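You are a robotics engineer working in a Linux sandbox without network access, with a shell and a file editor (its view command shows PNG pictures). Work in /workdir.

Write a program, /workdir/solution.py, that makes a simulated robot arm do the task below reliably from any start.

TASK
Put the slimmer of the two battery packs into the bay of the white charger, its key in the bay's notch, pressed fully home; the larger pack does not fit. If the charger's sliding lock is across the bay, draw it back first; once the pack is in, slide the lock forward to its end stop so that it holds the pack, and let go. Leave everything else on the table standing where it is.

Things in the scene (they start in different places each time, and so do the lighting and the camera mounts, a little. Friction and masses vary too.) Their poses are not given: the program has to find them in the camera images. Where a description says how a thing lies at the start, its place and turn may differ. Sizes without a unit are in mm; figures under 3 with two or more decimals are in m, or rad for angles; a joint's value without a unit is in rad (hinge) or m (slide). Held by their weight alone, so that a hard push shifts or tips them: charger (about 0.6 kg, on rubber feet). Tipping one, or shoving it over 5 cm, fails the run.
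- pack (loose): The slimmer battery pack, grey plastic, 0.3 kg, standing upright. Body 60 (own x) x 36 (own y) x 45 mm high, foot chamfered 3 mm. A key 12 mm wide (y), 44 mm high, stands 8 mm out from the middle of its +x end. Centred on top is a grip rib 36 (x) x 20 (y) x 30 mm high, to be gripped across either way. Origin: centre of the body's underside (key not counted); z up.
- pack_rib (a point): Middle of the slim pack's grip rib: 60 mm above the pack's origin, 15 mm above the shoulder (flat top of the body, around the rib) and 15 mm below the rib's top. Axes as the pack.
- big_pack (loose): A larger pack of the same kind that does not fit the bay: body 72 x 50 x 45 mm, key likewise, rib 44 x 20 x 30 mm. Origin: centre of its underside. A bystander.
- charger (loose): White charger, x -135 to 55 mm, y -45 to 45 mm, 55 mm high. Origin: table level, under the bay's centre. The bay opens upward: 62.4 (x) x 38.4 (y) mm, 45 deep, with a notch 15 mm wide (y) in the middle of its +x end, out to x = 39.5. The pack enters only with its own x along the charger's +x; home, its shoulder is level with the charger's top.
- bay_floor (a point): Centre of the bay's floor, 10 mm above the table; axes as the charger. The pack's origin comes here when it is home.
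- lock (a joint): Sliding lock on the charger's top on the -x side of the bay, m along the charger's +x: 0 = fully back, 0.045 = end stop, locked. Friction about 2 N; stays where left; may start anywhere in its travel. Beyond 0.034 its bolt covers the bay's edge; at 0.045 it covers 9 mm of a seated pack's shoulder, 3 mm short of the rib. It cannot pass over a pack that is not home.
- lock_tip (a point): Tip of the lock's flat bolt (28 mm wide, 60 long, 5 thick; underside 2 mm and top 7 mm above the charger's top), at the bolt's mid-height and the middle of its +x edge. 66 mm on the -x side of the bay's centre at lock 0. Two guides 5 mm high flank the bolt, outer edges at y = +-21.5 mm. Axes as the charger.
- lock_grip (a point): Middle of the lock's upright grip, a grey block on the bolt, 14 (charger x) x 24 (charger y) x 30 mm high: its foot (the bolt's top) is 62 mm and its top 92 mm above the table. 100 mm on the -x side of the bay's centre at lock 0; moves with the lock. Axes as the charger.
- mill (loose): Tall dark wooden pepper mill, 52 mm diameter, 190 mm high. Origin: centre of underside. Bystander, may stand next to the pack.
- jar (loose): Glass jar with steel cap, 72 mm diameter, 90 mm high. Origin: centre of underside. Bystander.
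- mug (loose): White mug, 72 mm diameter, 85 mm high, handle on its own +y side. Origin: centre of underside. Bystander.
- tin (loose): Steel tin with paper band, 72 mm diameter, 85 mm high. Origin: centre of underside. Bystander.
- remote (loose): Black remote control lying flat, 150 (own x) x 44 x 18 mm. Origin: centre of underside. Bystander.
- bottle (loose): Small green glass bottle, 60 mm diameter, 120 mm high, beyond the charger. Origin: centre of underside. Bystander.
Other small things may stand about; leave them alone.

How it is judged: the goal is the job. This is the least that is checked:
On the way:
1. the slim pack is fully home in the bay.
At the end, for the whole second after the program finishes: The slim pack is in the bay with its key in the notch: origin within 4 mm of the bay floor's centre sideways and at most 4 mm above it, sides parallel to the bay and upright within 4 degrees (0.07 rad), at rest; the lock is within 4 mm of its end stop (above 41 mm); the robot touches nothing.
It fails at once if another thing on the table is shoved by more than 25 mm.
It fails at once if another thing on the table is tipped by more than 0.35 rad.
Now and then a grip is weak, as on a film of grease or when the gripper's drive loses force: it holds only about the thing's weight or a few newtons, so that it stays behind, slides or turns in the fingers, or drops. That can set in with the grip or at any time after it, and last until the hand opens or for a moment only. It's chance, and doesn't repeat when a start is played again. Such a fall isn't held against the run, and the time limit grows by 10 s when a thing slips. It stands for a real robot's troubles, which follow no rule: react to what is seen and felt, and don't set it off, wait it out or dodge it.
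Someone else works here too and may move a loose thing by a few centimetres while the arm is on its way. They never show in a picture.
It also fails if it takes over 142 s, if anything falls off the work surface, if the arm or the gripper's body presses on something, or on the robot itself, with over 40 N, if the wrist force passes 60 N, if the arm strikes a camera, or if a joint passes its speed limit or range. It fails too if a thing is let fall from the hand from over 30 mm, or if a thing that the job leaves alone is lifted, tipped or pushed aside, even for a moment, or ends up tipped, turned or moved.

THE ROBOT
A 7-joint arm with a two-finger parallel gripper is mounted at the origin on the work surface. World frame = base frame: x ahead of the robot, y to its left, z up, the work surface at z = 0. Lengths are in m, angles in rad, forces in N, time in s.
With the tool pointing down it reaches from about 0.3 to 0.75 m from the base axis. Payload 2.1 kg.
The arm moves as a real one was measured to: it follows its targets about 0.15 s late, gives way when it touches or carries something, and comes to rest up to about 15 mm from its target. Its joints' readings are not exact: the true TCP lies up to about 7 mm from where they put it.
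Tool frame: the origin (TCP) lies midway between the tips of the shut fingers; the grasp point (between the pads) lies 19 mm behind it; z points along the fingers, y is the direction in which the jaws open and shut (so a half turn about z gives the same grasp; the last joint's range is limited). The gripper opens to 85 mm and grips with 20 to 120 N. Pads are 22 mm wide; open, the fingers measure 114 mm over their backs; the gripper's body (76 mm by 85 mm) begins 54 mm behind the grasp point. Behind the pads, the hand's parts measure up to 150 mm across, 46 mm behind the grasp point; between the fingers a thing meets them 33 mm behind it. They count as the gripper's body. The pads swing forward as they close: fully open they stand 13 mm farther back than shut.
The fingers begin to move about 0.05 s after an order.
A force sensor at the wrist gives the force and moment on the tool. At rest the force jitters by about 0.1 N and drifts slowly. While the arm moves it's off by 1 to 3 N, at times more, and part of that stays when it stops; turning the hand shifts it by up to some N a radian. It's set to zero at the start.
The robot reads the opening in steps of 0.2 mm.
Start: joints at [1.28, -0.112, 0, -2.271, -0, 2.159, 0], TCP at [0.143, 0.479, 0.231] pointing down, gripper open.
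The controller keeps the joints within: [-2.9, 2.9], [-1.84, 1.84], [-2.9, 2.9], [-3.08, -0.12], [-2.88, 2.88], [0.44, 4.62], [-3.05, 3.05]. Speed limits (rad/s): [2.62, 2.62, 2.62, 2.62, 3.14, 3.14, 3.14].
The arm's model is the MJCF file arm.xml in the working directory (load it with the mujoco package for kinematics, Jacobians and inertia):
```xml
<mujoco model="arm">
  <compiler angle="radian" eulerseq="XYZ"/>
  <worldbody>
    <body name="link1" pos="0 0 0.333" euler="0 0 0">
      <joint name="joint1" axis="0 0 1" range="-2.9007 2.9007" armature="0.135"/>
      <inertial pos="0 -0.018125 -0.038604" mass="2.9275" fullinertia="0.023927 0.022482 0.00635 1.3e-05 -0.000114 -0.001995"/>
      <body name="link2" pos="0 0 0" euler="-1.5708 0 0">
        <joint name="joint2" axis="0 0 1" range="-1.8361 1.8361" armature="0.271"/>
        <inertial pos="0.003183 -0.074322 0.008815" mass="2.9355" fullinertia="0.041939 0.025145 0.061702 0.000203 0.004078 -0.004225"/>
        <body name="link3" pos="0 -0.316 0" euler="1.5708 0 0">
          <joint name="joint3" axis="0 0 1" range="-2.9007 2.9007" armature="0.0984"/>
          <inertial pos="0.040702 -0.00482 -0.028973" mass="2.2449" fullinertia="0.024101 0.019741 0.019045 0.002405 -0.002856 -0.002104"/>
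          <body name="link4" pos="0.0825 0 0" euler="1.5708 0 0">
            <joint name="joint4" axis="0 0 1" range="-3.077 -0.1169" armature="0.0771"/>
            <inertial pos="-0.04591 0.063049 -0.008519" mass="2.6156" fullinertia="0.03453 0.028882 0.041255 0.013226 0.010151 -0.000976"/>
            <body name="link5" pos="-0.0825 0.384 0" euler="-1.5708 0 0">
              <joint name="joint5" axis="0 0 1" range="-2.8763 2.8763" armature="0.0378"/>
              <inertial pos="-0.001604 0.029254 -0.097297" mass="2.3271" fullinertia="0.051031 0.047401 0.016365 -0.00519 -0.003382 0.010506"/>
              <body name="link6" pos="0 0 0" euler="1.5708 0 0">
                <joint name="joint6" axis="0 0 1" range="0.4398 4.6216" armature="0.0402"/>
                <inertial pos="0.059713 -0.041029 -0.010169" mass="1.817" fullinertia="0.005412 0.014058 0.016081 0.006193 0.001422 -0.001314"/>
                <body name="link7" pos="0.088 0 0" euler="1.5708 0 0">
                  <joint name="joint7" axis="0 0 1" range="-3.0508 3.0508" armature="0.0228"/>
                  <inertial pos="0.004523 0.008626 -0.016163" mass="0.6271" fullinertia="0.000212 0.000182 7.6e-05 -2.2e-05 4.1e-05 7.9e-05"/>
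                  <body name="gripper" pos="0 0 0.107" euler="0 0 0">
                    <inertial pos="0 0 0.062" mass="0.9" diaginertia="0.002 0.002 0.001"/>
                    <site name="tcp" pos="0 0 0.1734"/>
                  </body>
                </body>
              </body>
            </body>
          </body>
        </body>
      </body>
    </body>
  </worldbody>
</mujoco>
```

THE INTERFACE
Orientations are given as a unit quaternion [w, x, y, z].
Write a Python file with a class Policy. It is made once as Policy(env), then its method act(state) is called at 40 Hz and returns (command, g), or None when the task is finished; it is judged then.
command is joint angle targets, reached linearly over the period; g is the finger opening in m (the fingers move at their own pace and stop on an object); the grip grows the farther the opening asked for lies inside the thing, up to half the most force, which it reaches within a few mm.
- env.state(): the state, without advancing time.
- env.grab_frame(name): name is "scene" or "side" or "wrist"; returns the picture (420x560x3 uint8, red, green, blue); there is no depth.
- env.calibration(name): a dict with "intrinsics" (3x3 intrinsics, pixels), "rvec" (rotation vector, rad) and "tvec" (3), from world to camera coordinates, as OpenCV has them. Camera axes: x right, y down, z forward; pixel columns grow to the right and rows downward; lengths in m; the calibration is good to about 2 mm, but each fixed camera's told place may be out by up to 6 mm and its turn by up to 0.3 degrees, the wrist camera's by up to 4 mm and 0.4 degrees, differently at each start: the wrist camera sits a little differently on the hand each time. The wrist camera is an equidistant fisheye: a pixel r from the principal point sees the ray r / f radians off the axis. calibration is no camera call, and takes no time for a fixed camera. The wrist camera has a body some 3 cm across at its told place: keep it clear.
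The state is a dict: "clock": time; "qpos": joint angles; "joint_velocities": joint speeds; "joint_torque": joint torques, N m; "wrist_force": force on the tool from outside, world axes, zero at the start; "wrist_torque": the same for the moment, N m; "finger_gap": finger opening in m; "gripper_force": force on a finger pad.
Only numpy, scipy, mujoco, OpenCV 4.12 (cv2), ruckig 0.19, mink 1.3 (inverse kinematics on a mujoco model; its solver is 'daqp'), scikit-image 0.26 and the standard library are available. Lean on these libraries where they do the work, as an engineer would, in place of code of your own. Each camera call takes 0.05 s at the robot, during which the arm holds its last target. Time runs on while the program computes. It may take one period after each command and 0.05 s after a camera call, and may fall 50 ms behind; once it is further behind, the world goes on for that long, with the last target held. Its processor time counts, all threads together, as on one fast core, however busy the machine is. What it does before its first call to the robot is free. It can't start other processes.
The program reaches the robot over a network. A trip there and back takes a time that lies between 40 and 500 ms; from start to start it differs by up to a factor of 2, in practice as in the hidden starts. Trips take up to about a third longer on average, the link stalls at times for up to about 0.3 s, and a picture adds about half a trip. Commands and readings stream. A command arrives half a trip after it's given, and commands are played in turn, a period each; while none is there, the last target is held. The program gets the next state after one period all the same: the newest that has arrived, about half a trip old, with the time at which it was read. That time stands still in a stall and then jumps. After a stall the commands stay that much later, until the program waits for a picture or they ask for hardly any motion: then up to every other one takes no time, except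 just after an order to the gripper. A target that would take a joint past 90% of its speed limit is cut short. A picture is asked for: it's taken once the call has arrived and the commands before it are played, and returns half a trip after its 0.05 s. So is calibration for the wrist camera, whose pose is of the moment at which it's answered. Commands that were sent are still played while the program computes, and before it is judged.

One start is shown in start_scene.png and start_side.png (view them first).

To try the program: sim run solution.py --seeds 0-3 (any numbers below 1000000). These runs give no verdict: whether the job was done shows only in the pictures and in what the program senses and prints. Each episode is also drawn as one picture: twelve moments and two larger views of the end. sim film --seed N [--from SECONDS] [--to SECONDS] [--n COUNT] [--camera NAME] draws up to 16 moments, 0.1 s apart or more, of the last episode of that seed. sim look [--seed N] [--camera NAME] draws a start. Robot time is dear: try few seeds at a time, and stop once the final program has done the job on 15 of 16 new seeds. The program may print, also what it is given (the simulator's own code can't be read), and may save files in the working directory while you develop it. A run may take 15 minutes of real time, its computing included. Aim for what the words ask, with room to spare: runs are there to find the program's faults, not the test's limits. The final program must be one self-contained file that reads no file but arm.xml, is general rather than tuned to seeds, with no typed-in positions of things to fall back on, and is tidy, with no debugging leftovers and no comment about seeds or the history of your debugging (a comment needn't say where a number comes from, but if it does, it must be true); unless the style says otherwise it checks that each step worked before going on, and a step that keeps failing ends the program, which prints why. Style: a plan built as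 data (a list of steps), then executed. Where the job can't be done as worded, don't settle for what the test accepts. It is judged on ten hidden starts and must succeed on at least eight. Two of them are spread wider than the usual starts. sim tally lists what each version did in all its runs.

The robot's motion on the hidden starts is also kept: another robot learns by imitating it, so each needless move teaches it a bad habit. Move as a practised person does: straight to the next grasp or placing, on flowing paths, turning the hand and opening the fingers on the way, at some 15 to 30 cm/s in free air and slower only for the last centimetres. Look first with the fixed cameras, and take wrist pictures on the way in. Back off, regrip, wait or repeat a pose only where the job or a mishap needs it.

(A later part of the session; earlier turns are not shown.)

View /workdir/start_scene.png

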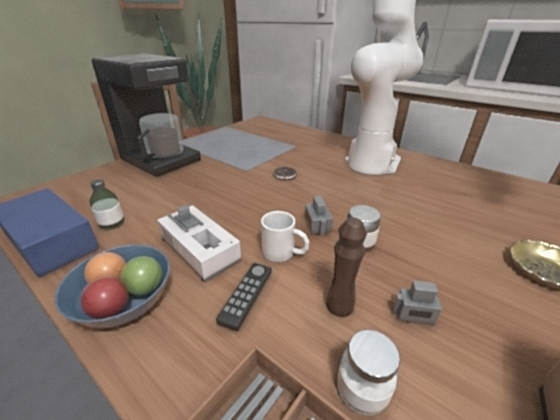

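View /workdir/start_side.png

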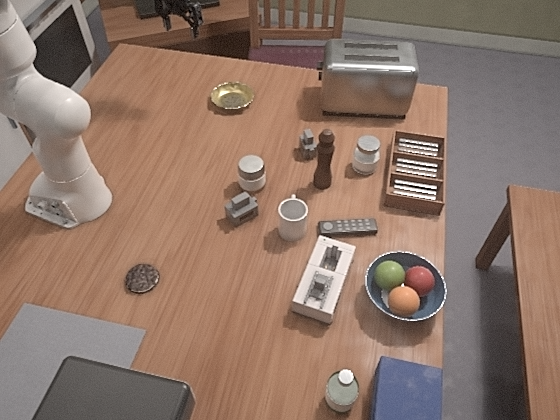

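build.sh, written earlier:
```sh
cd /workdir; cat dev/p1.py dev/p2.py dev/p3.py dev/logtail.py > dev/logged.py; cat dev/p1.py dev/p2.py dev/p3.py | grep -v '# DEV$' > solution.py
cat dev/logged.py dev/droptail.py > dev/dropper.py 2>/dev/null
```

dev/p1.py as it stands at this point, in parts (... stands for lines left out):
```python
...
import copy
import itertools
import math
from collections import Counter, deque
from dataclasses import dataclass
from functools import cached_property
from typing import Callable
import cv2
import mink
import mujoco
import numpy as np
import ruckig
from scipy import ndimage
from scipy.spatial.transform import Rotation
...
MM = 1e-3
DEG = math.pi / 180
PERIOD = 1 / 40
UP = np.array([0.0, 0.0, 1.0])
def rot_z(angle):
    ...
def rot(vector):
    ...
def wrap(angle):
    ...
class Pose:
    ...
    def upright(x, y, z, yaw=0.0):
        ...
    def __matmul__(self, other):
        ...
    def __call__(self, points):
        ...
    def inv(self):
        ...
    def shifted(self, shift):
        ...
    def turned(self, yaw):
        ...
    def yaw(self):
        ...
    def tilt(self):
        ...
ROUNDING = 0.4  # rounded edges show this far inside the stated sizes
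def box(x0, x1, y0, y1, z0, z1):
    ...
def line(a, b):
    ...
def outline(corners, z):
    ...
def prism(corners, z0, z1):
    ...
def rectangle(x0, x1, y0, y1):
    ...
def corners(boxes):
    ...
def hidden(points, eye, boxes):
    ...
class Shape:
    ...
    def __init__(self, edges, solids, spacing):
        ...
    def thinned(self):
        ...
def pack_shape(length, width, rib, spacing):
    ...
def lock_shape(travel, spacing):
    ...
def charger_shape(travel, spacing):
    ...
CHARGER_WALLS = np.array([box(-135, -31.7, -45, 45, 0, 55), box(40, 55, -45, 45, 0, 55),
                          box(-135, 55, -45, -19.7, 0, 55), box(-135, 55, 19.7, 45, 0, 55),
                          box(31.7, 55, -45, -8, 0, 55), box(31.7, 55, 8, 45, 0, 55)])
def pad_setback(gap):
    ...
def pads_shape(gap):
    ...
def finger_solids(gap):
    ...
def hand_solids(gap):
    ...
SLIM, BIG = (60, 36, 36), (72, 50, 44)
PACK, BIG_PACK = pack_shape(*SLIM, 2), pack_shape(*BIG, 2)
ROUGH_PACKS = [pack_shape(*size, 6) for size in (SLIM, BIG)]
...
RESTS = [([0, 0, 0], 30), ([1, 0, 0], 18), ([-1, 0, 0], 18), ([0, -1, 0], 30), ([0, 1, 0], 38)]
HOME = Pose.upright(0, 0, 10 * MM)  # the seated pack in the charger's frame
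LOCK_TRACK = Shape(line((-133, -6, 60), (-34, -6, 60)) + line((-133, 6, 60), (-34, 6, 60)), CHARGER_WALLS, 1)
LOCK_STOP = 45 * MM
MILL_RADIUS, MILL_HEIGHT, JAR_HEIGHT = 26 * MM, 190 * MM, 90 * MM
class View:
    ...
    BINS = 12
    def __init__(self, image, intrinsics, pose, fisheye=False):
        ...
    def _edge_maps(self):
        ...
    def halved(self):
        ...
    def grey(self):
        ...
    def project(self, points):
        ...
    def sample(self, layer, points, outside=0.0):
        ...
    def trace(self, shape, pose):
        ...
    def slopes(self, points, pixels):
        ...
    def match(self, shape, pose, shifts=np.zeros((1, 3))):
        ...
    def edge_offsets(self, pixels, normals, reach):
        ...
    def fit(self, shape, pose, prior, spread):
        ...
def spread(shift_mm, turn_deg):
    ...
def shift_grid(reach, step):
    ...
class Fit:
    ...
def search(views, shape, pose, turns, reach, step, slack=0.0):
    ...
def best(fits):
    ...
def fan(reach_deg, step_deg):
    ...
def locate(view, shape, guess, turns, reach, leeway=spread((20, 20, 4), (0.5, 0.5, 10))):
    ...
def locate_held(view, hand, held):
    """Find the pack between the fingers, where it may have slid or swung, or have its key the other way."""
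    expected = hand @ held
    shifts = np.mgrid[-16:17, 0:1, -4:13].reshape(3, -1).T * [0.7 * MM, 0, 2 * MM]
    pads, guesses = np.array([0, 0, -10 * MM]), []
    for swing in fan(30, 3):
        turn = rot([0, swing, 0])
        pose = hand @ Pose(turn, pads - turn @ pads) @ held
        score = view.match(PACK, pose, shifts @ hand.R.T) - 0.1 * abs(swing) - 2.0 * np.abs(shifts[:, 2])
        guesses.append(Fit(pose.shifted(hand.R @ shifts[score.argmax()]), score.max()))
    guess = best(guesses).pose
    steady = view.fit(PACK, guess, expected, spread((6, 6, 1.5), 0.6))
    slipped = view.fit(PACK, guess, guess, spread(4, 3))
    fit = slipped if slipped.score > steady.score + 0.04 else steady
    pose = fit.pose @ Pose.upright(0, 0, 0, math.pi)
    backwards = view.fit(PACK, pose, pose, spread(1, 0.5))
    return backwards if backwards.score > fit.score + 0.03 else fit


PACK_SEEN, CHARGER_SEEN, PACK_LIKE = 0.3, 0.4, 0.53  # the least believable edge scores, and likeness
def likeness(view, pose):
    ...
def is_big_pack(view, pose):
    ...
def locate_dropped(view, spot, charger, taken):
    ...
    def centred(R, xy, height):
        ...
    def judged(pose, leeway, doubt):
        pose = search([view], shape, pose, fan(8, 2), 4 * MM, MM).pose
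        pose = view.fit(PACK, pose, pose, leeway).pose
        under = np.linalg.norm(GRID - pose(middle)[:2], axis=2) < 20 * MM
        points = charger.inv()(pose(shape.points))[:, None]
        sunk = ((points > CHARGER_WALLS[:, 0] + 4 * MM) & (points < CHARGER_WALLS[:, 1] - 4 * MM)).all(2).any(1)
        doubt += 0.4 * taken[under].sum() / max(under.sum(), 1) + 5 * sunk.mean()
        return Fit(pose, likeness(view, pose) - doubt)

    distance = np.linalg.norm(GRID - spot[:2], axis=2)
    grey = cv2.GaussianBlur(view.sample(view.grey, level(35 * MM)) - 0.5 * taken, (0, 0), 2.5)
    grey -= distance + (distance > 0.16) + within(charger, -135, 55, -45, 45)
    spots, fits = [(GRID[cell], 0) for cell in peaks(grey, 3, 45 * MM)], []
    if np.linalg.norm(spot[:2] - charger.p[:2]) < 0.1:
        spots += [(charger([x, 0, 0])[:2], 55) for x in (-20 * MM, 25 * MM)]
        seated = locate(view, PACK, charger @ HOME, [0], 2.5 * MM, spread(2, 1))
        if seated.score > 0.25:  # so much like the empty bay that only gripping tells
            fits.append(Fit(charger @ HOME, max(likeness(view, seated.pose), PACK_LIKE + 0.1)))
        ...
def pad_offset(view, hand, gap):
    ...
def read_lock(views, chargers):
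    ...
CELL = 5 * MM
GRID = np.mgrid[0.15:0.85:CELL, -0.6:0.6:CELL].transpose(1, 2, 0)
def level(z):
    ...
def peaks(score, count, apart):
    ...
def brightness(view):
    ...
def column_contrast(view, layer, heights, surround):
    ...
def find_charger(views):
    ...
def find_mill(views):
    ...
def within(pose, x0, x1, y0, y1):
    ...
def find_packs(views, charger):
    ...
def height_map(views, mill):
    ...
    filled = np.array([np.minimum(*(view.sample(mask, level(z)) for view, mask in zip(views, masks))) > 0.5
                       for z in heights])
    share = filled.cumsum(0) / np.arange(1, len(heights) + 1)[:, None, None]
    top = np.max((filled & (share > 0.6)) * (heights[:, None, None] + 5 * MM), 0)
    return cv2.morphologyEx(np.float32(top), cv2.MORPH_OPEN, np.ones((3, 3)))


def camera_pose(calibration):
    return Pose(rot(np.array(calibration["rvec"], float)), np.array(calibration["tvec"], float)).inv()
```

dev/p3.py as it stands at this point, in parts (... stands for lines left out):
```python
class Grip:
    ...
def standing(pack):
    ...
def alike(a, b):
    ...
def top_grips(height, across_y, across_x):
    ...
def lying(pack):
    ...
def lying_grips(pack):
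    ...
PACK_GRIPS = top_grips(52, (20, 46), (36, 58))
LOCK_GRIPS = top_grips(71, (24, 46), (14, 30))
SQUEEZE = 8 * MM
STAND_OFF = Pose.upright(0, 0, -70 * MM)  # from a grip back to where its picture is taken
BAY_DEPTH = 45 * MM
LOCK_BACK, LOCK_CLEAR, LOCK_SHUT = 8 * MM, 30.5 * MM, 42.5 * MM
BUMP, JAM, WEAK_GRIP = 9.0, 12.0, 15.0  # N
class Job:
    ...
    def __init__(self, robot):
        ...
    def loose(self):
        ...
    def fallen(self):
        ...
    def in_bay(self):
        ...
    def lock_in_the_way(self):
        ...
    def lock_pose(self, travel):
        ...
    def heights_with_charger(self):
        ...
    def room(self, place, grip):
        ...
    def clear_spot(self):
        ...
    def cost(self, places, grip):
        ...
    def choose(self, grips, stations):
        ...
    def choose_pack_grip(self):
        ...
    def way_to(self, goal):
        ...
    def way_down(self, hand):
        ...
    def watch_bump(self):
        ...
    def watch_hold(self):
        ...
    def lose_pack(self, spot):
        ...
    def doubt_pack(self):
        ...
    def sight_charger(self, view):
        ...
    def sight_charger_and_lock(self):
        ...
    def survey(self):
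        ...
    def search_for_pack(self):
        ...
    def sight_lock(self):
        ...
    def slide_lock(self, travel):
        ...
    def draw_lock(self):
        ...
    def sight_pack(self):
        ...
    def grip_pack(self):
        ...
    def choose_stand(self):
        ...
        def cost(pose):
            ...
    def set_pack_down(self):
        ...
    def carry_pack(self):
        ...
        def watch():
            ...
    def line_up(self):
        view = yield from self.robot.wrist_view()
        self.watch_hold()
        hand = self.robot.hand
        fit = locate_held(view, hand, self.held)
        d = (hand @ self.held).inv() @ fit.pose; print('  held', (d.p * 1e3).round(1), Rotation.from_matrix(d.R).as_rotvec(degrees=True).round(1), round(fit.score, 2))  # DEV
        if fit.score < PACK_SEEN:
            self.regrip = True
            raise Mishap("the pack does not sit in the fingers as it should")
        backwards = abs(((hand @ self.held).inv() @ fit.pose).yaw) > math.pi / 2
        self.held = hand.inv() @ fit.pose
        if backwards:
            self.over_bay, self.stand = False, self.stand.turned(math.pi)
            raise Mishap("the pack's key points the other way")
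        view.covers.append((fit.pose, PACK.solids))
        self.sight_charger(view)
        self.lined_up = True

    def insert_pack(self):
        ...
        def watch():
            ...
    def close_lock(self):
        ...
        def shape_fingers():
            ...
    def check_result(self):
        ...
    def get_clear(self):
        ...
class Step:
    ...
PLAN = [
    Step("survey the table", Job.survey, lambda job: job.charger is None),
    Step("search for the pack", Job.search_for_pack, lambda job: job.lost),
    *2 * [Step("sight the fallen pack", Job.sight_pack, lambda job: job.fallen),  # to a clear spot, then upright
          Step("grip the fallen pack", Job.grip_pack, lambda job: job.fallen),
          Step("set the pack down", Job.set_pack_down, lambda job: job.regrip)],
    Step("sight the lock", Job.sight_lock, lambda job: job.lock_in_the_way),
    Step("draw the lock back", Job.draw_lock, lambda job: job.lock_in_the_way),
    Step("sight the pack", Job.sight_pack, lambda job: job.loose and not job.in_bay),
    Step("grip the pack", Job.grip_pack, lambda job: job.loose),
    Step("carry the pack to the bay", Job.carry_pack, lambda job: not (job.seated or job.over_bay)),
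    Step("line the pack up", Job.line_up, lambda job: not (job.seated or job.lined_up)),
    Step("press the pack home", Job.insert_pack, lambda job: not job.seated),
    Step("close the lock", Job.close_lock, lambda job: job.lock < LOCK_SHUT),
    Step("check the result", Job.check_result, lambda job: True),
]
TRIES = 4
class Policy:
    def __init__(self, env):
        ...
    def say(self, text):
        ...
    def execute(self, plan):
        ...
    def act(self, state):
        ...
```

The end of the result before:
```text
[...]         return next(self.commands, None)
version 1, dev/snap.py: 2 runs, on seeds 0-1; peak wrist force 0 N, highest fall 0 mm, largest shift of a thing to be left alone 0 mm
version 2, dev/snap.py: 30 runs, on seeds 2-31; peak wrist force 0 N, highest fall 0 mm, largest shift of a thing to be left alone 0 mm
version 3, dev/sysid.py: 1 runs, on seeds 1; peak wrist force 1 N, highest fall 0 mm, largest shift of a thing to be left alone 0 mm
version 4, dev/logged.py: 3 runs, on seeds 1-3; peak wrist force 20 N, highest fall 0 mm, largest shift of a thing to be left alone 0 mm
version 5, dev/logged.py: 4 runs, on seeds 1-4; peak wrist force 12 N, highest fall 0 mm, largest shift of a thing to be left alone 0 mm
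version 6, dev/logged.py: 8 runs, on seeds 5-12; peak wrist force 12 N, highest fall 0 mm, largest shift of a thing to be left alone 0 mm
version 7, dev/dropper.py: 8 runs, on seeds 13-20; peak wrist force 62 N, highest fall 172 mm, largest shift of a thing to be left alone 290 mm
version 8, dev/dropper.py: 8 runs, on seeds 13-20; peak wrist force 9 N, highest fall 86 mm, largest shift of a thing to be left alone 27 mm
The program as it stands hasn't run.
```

```bash
cd /workdir && python - <<'E'
import re
def sub(f,a,b):
    s=open(f).read(); assert s.count(a)==1,(f,a,s.count(a)); open(f,'w').write(s.replace(a,b))
sub('dev/p1.py','''where it may have slid or swung, or have its key the other way."""''','''where it may have slid or swung."""''')
sub('dev/p1.py','''    fit = slipped if slipped.score > steady.score + 0.04 else steady
    pose = fit.pose @ Pose.upright(0, 0, 0, math.pi)
    backwards = view.fit(PACK, pose, pose, spread(1, 0.5))
    return backwards if backwards.score > fit.score + 0.03 else fit
''','''    return slipped if slipped.score > steady.score + 0.04 else steady
''')
sub('dev/p3.py','''        backwards = abs(((hand @ self.held).inv() @ fit.pose).yaw) > math.pi / 2
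        self.held = hand.inv() @ fit.pose
        if backwards:
            self.over_bay, self.stand = False, self.stand.turned(math.pi)
            raise Mishap("the pack's key points the other way")
''','''        self.held = hand.inv() @ fit.pose
''')
sub('dev/p1.py','PACK_LIKE + 0.1)','PACK_LIKE + 0.13)')
E
sh dev/build.sh; cat dev/droptail.py; sim run dev/dropper.py --seeds 13,15,16,19 2>&1 | cut -c1-200
```

```text


_Q = Policy
class Policy(_Q):
    n = None; k = 0; done = False
    def act(s, state):
        out = super().act(state)
        if out is None: return out
        r, j = s.robot, s.job
        if r.carrying and not s.done:
            if s.n is None:
                s.n = MODE(j); print('  INJECT at tick', s.n)
            s.k += 1
            hit = s.k >= s.n if s.n > 0 else (j.over_bay and r.place[2] < -s.n * MM)
            if hit:
                s.left = getattr(s, 'left', 6) - 1
                s.done = s.left == 0
                return out[0], j.grip.width + 1 * MM
        return out
MODE = lambda j: [30, 45, 60, 75, -170, -170, 85, -140][int(abs(j.stand.p[0]) * 1e5 + abs(j.stand.p[1]) * 1e4) % 8]
seed 13: ran (33.28 s, 1.89 s of it while the program computed)
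  peaks (forces smoothed over 0.04 s; joint_speed as a share of its limit): {'wrist_N': 6.18, 'joint_speed': 0.29}; upsets: ['pack was moved 32 mm at 12.2 s']
  printed:
    LOG 215514.48
      0.0 s  survey the table
      survey [ 0.555 -0.192  0.   ] 78 lock 0.04225 pack [0.527 0.419 0.   ] -109 mill [0.475 0.215] trip 0.5770449999999999
      1.6 s  sight the lock
      charger [ 559.4 -194.4   -1.8] 78.3 [0.1 0.3] 0.77
      lock 0.04275
      6.3 s  draw the lock back
      charger [ 558.4 -194.1   -1.8] 78.2 [0.1 0. ] 0.66
      lock 0.01225
      9.1 s  sight the pack
      pack [5.109e+02 3.913e+02 1.000e-01] -112.2 [0.3 0.5] [0.89, 0.78] mount [ 1.1 -2.8 -4.4]
     13.6 s  grip the pack
      grip [-0.3  0.6  0. ] 0.018876 61 [-0.1  0.3 -2.2] room [0.058 0.013]
     15.6 s  carry the pack to the bay
      INJECT at tick -140
     19.0 s  line the pack up
      held [0.6 0.  1.7] [-0.  -0.5  0.2] 0.48
      charger [ 5.593e+02 -1.908e+02 -5.000e-01] 78.2 [ 0.  -0.3] 0.76
     19.8 s  press the pack home
     21.1 s  mishap: the pack slipped out of the fingers
     21.5 s  search for the pack
      charger [ 5.616e+02 -1.911e+02 -4.000e-01] 77.3 [-0.1 -0.2] 0.82
      found [ 561.6 -191.1    9.6] [ 0. -0.  1.] 77 0.71
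     23.4 s  grip the pack
      grip [-1.6  0.1  0.2] 0.018876 61 [0.3 0.  1.1] room [0.295 0.043]
     26.5 s  press the pack home
      seat [-0.1 -1.6  0. ] [-1.5  0.5  6.4]
     27.9 s  close the lock
     30.1 s  check the result
      charger [ 561.7 -190.7   -0.7] 77.3 [-0.1 -0.3] 0.82
      lock 0.04525
      seated [ 1.1 -1.  12.6] 0.53
     31.7 s  done: the pack is home and locked
seed 15: ran (14.92 s, 1.98 s of it while the program computed)
  peaks (forces smoothed over 0.04 s; joint_speed as a share of its limit): {'wrist_N': 5.96, 'joint_speed': 0.27}
  printed:
    LOG 215514.49
      0.0 s  survey the table
      survey [ 0.659 -0.16   0.   ] 66 lock 0.01825 pack [0.653 0.201 0.   ] 52 mill [ 0.455 -0.005] trip 0.6154550000000001
      1.8 s  sight the pack
      pack [653.8 202.1  -2.1] 54.4 [ 0.2 -0.4] [0.97, 0.82] mount [ 1.   3.1 -4.3]
      5.7 s  grip the pack
      grip [1.6 1.  0.1] 0.018876 61 [ 0.1 -0.3 -1.8] room [0.162 0.079]
      7.7 s  carry the pack to the bay
      INJECT at tick 60
     10.1 s  mishap: the pack slipped out of the fingers
     10.1 s  search for the pack
      found [595.8 -49.8  19.7] [ 0.03 -1.   -0.01] 85 0.84
     11.9 s  sight the fallen pack
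     11.9 s  mishap: the fallen pack's rib is out of reach, or too near other things
     11.9 s  sight the fallen pack
     11.9 s  mishap: the fallen pack's rib is out of reach, or too near other things
     11.9 s  sight the fallen pack
     11.9 s  mishap: the fallen pack's rib is out of reach, or too near other things
     11.9 s  sight the fallen pack
     11.9 s  mishap: the fallen pack's rib is out of reach, or too near other things
     11.9 s  giving up: 'sight the fallen pack' failed 4 times, last because the fallen pack's rib is out of reach, or too near other things
seed 16: ran (13.66 s, 1.52 s of it while the program computed)
  peaks (forces smoothed over 0.04 s; joint_speed as a share of its limit): {'wrist_N': 4.59, 'joint_speed': 0.26}; upsets: ['pack was moved 20 mm at 3.8 s']
  printed:
    LOG 215514.48
      0.0 s  survey the table
      survey [ 0.622 -0.155  0.   ] 84 lock 0.02675 pack [0.53  0.152 0.   ] 52 mill [0.575 0.03 ] trip 0.4907949999999999
      1.5 s  sight the pack
      pack [543.7 147.   -1. ] 54.2 [-0.   0.1] [0.89, 0.82] mount [ 3.6  0.1 -4. ]
      5.1 s  grip the pack
      grip [-0.1  0.7  0.6] 0.018876 60 [ 0.4  0.1 -0.7] room [0.036 0.024]
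      6.9 s  carry the pack to the bay
      INJECT at tick 45
      9.0 s  mishap: the pack slipped out of the fingers
      9.0 s  search for the pack
      found [508.5 173.3  17.3] [-0.01 -1.    0.01] 67 0.96
     11.1 s  sight the fallen pack
     11.1 s  mishap: the fallen pack's rib is out of reach, or too near other things
     11.1 s  sight the fallen pack
     11.1 s  mishap: the fallen pack's rib is out of reach, or too near other things
     11.1 s  sight the fallen pack
     11.1 s  mishap: the fallen pack's rib is out of reach, or too near other things
     11.1 s  sight the fallen pack
     11.1 s  mishap: the fallen pack's rib is out of reach, or too near other things
     11.1 s  giving up: 'sight the fallen pack' failed 4 times, last because the fallen pack's rib is out of reach, or too near other things
seed 19: ran (20.17 s, 2.48 s of it while the program computed)
  peaks (forces smoothed over 0.04 s; joint_speed as a share of its limit): {'wrist_N': 5.07, 'joint_speed': 0.43}
  printed:
    LOG 215514.26
      0.0 s  survey the table
      survey [ 0.462 -0.102  0.   ] 66 lock 0.01975 pack [0.48  0.398 0.   ] -113 mill [0.585 0.2  ] trip 0.6345449999999999
      1.8 s  sight the pack
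      pack [479.7 398.1   1.5] -112.9 [-0.1  0.1] [0.83, 0.9] mount [ 2.2  1.4 -2.1]
      5.1 s  grip the pack
      grip [0.4 0.4 0.6] 0.01872 62 [-0.7 -0.6 -1.2] room [0.135 0.031]
      7.0 s  carry the pack to the bay
      INJECT at tick 85
      9.9 s  line the pack up
     10.8 s  mishap: the pack slipped out of the fingers
     10.8 s  search for the pack
      charger [ 4.623e+02 -1.009e+02  2.000e-01] 66.8 [ 0.1 -0.1] 0.76
      found [ 462.3 -100.9   10.2] [0. 0. 1.] 67 0.98
     12.3 s  grip the pack
      grip [-0.9 -1.  -0.3] 0.012012 0 [ 0.1  0.  -0. ] room [0.203 0.041]
     15.4 s  mishap: the fingers did not close on the rib
     16.1 s  search for the pack
      charger [ 4.622e+02 -1.008e+02  3.000e-01] 66.9 [ 0.2 -0.1] 0.76
      found [454.   20.6  17.5] [-0.02  1.   -0.01] -40 0.64
     17.7 s  sight the fallen pack
     17.7 s  mishap: the fallen pack's rib is out of reach, or too near other things
     17.7 s  sight the fallen pack
     17.7 s  mishap: the fallen pack's rib is out of reach, or too near other things
     17.7 s  sight the fallen pack
     17.7 s  mishap: the fallen pack's rib is out of reach, or too near other things
     17.7 s  sight the fallen pack
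     17.7 s  mishap: the fallen pack's rib is out of reach, or too near other things
     17.7 s  giving up: 'sight the fallen pack' failed 4 times, last because the fallen pack's rib is out of reach, or too near other things
seed 13 drawn, picture: /workdir/pics/film_68_13.png
seed 15 drawn, picture: /workdir/pics/film_68_15.png
seed 16 drawn, picture: /workdir/pics/film_68_16.png
seed 19 drawn, picture: /workdir/pics/film_68_19.png
4 run
```

View /workdir/pics/film_68_16.png

View /workdir/pics/film_68_15.png

```bash
cd /workdir && cat dev/logtail.py dev/t10.py; head -20 dev/pl.py; ls -t dev/log | head
```

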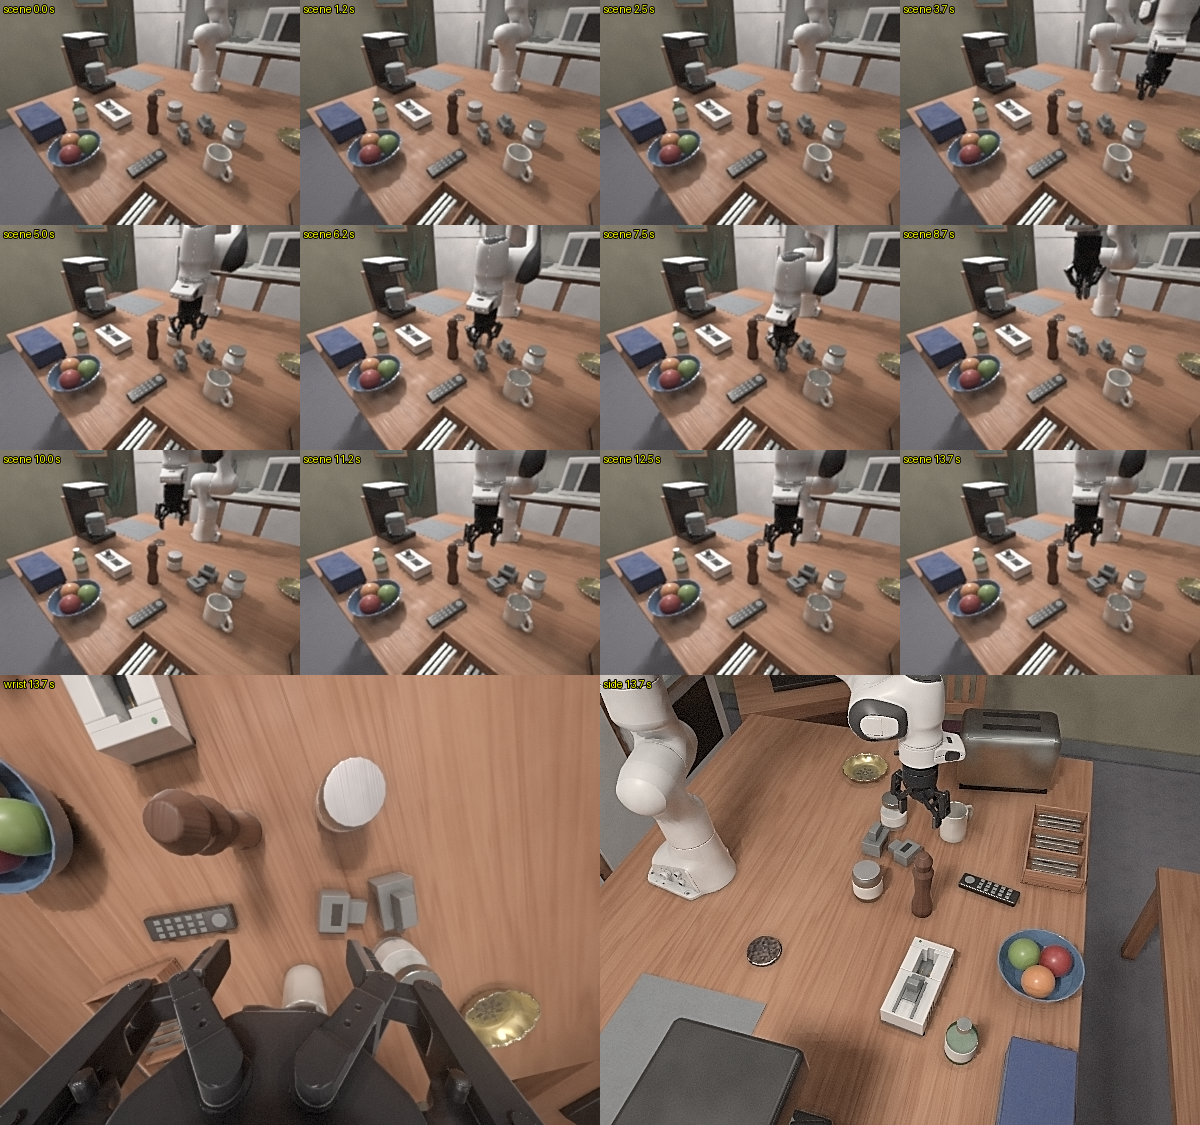

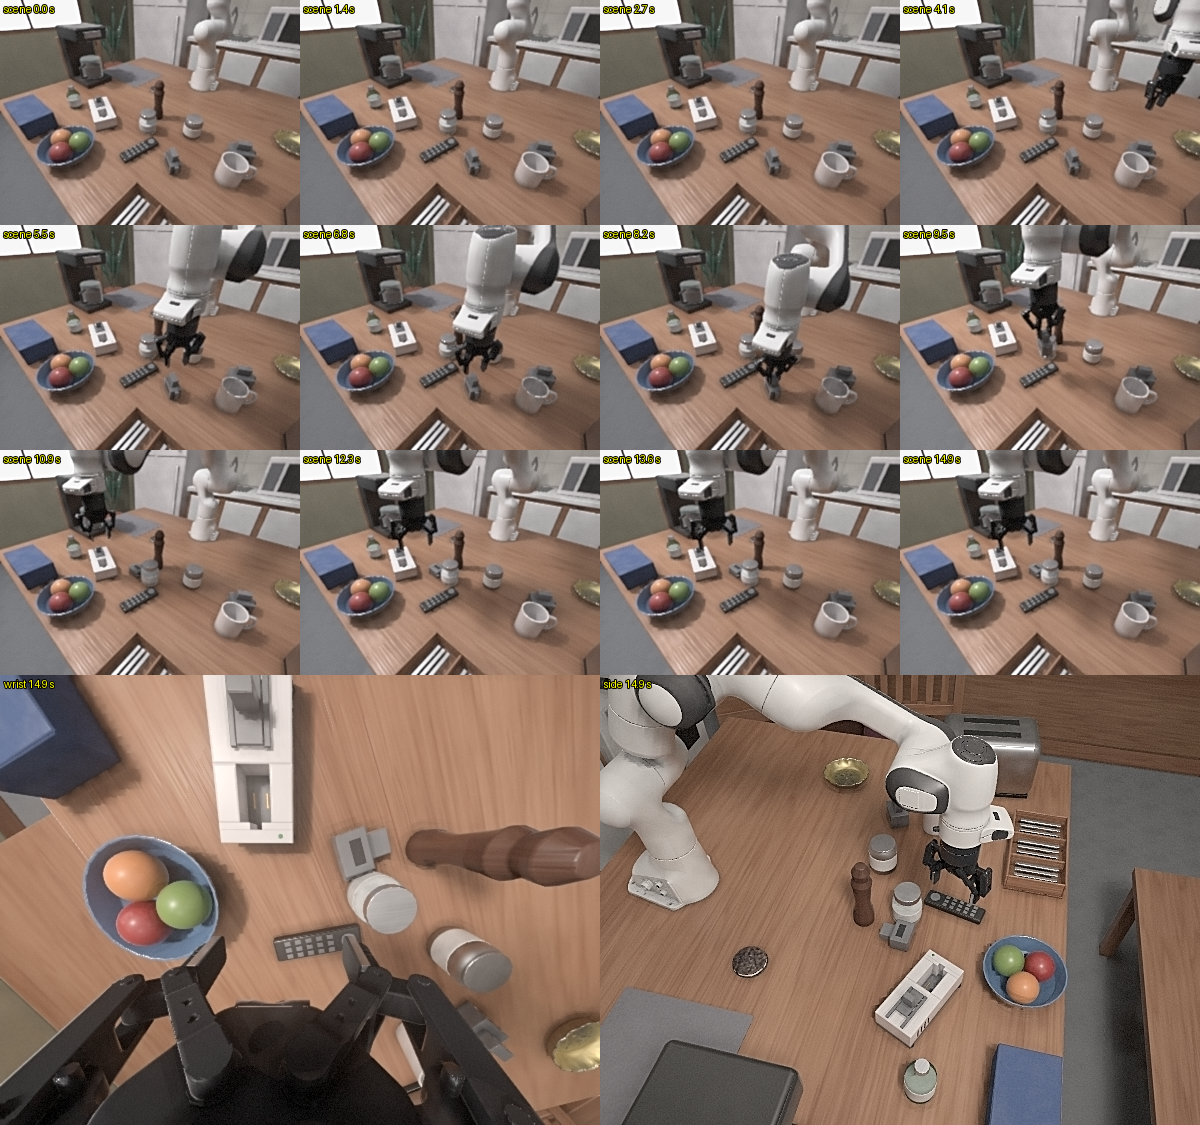

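```text


import pickle as _pk, os as _os, time as _time
_P = Policy
class _Env:
    def __init__(s, env, L): s.e, s.L = env, L
    def state(s): return s.e.state()
    def calibration(s, n): return s.e.calibration(n)
    def grab_frame(s, n): return s.e.grab_frame(n)
class Policy(_P):
    def __init__(s, env):
        s.L = dict(ticks=[], wrist=[], fixed=[])
        s.name = f'{_time.time() % 1e6:.2f}'; print('LOG', s.name)
        wv, fv = Robot.wrist_view, Robot.fixed_views
        def wrist_view(r, *a, **k):
            v = yield from wv(r, *a, **k)
            j = s.job; T = lambda p: None if p is None else (p.R.copy(), p.p.copy())
            s.L['wrist'].append(dict(image=v.image, K=r.intrinsics, cam=T(v.pose), hand=T(r.hand), gap=r.gap, t=r.state['clock'], carrying=r.carrying, held=T(j.held), pack=T(j.pack), charger=T(j.charger), lock=j.lock, err=r.mount_error))
            s.dump()
            return v
        def fixed_views(r):
            vs = fv(r); s.L['fixed'].append([(v.image, v.focal, v.centre, v.pose.R, v.pose.p) for v in vs]); return vs
        Robot.wrist_view, Robot.fixed_views = wrist_view, fixed_views
        super().__init__(env)
    def act(s, state):
        try:
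            out = super().act(state)
        except Exception:
            import traceback; print(traceback.format_exc()); out = None
        r = s.robot
        if out is None:
            s.dump()
        else:
            s.L['ticks'].append((r.state, np.array(out[0]), out[1], r.place.copy(), r.q.copy()))
        return out
    def dump(s): _pk.dump(s.L, open(f'/workdir/dev/log/{s.name}.pkl', 'wb'))
from pl import *
np.set_printoptions(precision=2,suppress=True,linewidth=170)
d=pickle.load(open('dev/st/007.pkl','rb'))
class Env:
    def state(s): return dict(d['s1'])
    def calibration(s,n): return d.get(n+'_cal') or pickle.load(open('dev/st/000.pkl','rb'))['wrist_cal']
    def grab_frame(s,n): return d[n]
rng=np.random.default_rng(0)
import itertools
for xy,yaw in itertools.product([(.42,-.02),(.55,0),(.66,.0)],range(0,360,45)):
    r=Robot(Env());j=Job(r);list(j.survey());j.heights*=0;j.mill[:,:2]=[0,-1];j.charger=Pose.upright(.5,-.3,0,1.5);j.stand=Pose.upright(.5,.25,0,1);C=[];err=[0]
    def go(legs):
        for c,_ in r.move(legs): C.append(c);err.append(np.linalg.norm(r.arm.hand(r.q).p-r.place[:3]))
    go(j.way_to(np.r_[xy,.175,0,0,rng.uniform(-1.5,1.5)]))
    ax,h=RESTS[rng.integers(1,4)];j.pack=Pose(rot_z(yaw*DEG)@rot(np.array(ax)*math.pi/2),np.r_[xy,h*MM])
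    try: j.choose_pack_grip()
    except Mishap as e: print(xy,yaw,ax,e);continue
    go(j.way_to(place_of(j.pack@j.grip.hand@STAND_OFF)));go(j.way_down(j.pack@j.grip.hand));q1=r.q
    r.carrying=True;j.held=j.grip.hand.inv();j.watch_hold=lambda:None;r.catch_up=lambda *a:iter(());r.take_stock=lambda:None
    try:
      for c,_ in j.set_pack_down(): C.append(c);err.append(np.linalg.norm(r.arm.hand(r.q).p-r.place[:3]))
    except Mishap as e: print(xy,yaw,'down',e);continue
    q2=r.q;j.choose_pack_grip();legs=j.way_to(place_of(j.pack@j.grip.hand@STAND_OFF))
    try: go(legs)
    except Mishap:
        q=r.q;Q=[q]
        for p in blend(r.place,legs)[::4]: q=r.arm.solve(p,q);Q.append(q)
        print('BACK FAILS',np.min(Q,0),np.max(Q,0),np.abs(np.diff(Q,axis=0)).max(0))
    C=np.array(C);lo,hi=r.arm.model.jnt_range.T
    print(xy,yaw,len(C)/40,'err',round(max(err)*1e3,1),'spd',(np.abs(np.diff(C,axis=0)).max(0)*40).max().round(1),np.unravel_index(np.abs(np.diff(C,axis=0)).argmax(),(len(C)-1,7)),'margin',np.minimum(C-lo,hi-C).min().round(2),q1,q2,r.q[2].round(2))
import sys,pickle,glob;sys.path[:0]=['dev','.']
from solution import *
from plot import plot
def load(n): return pickle.load(open(glob.glob(f'dev/log/{n}*')[0],'rb'))
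def wv(w):
    v=View(w['image'],w['K'],Pose(*w['cam']),True);v.covers=[(Pose(*w['hand']),finger_solids(w['gap']))];return v
if __name__=='__main__':
  A=Arm();P=[]
  for n in sys.argv[1:]:
    T=load(n)['ticks'];t=np.array([x[0]['clock'] for x in T]);ref=np.array([x[3] for x in T]);act=np.array([place_of(A.hand(x[0]['qpos'])) for x in T])
    # distance from the path: nearest reference point in the last 1.2 s
    W=np.r_[1,1,1,.1,.1,.1];E=[]
    for i in range(len(T)):
        r=ref[max(0,i-45):i+1];r=np.array([np.interp(np.arange(0,len(r)-.99,.1),np.arange(len(r)),r[:,j]) for j in range(6)]).T
        e=act[i]-r;E.append(e[np.linalg.norm(e*W,axis=1).argmin()])
    E=np.array(E)
    P+=[(n+' err mm',t,np.clip(E[:,:3]*1e3,-8,8)),('err deg',t,np.clip(E[:,3:]/DEG,-3,3)),('F',t,[x[0]['wrist_force'] for x in T]),('z, zref, gap, gripF/1000, speed',t,np.c_[act[:,2],ref[:,2],[[x[0]['finger_gap'],x[0]['gripper_force']/1e3] for x in T],np.r_[0,np.linalg.norm(np.diff(ref[:,:3],axis=0),axis=1)*40]])]
  plot(P,'dev/a.png',H=170)
215514.48.pkl
215514.26.pkl
215514.49.pkl
215269.89.pkl
215272.49.pkl
215271.73.pkl
215240.41.pkl
215221.02.pkl
215220.59.pkl
215220.64.pkl
```

```bash
cd /workdir && cat > dev/t12.py <<'E'
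from pl import *
np.set_printoptions(precision=3,suppress=True,linewidth=170)
ims=[]
for n in sys.argv[1:]:
    L=load(n);T=L['ticks']
    class Env:
        def state(s): return T[-1][0]
    r=Robot(Env());r.mount=1;j=Job(r)
    r.fixed_views=lambda:[View(im,np.c_[f*np.eye(2),c],Pose(R,p)) for im,f,c,R,p in L['fixed'][0]]
    list(j.survey());w=L['wrist'][-1];v=wv(w);j.charger=Pose(*w['charger']);v.covers.append((j.charger,CHARGER_WALLS))
    cam=v.pose.p;fits=locate_dropped(v,cam*[1,1,0],j.charger,np.float32(j.heights>0))
    fits=[f for f in fits if lying(f.pose)]
    if not fits: print(n,'none');continue
    j.pack=best(fits).pose;print(n,j.pack.p,j.pack.R[2])
    row=[]
    for carve in (0,1):
        if carve: j.heights=carved(j.heights,v,j.pack)
        for g in lying_grips(j.pack):
            p=place_of(j.pack@g.hand);print('  ',carve,g.bother,np.array(j.room(p,g))*1e3,round(j.cost([p],g),1))
        im=v.image.copy();h=j.heights_with_charger();m=h>0
        for xy,z in zip(GRID[m],h[m]):
            cv2.circle(im,np.int32(v.project(np.r_[xy,z][None])[0]),1,(0,int(z*2700),255-int(z*2700)),-1)
        row.append(im)
    ims.append(np.hstack(row))
cv2.imwrite('dev/a.png',np.vstack(ims)[...,::-1])
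E
python - <<'E'
s=open('/workdir/dev/p1.py').read()
s=s.replace('''def camera_pose(''','''def carved(heights, view, pack):
    """A height map less the columns that a wrist picture shows to be bare table, or the pack."""
    bare = np.float32(cv2.morphologyEx(view.plain, cv2.MORPH_CLOSE, np.ones((3, 3))) < 0.5)
    through = np.mean([view.sample(bare, level(share * heights)) for share in (0.1, 0.4, 0.7)], 0)
    under = np.any([np.all(np.abs(pack.inv()(level(pack(box.mean(0))[2])) - box.mean(0)) < np.ptp(box, axis=0) / 2 + CELL, 2)
                    for box in PACK.solids], 0)
    return np.where((through > 0.3) | under, 0, heights)


def camera_pose(''')
open('/workdir/dev/p1.py','w').write(s)
E
sh dev/build.sh; python dev/t12.py 215514.48 215514.49 215514.26
```

```text
215514.48 none
215514.49 [ 0.596 -0.05   0.02 ] [ 0.026 -1.    -0.011]
   0 0.0 [-26. -10.] 123.4
   0 0.0 [-26. -10.] 224.1
   0 5.0 [-17.408 -10.   ] 25.9
   0 5.0 [ 21.584 -10.   ] 117.3
   1 0.0 [-26.      1.055] 120.7
   1 0.0 [-26.      1.055] 221.3
   1 5.0 [-17.408 -10.   ] 25.9
   1 5.0 [ 21.584 -10.   ] 117.3
215514.26 [0.454 0.021 0.018] [-0.023  1.    -0.009]
   0 0.0 [250.723 -10.   ] 8.8
   0 0.0 [250.723 -10.   ] 6.3
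   0 5.0 [218.191 -10.   ] 13.8
   0 5.0 [160.69 -10.  ] 11.3
   1 0.0 [250.723 -10.   ] 8.8
   1 0.0 [250.723 -10.   ] 6.3
   1 5.0 [218.191 -10.   ] 13.8
   1 5.0 [160.69 -10.  ] 11.3
```

View /workdir/dev/a.png

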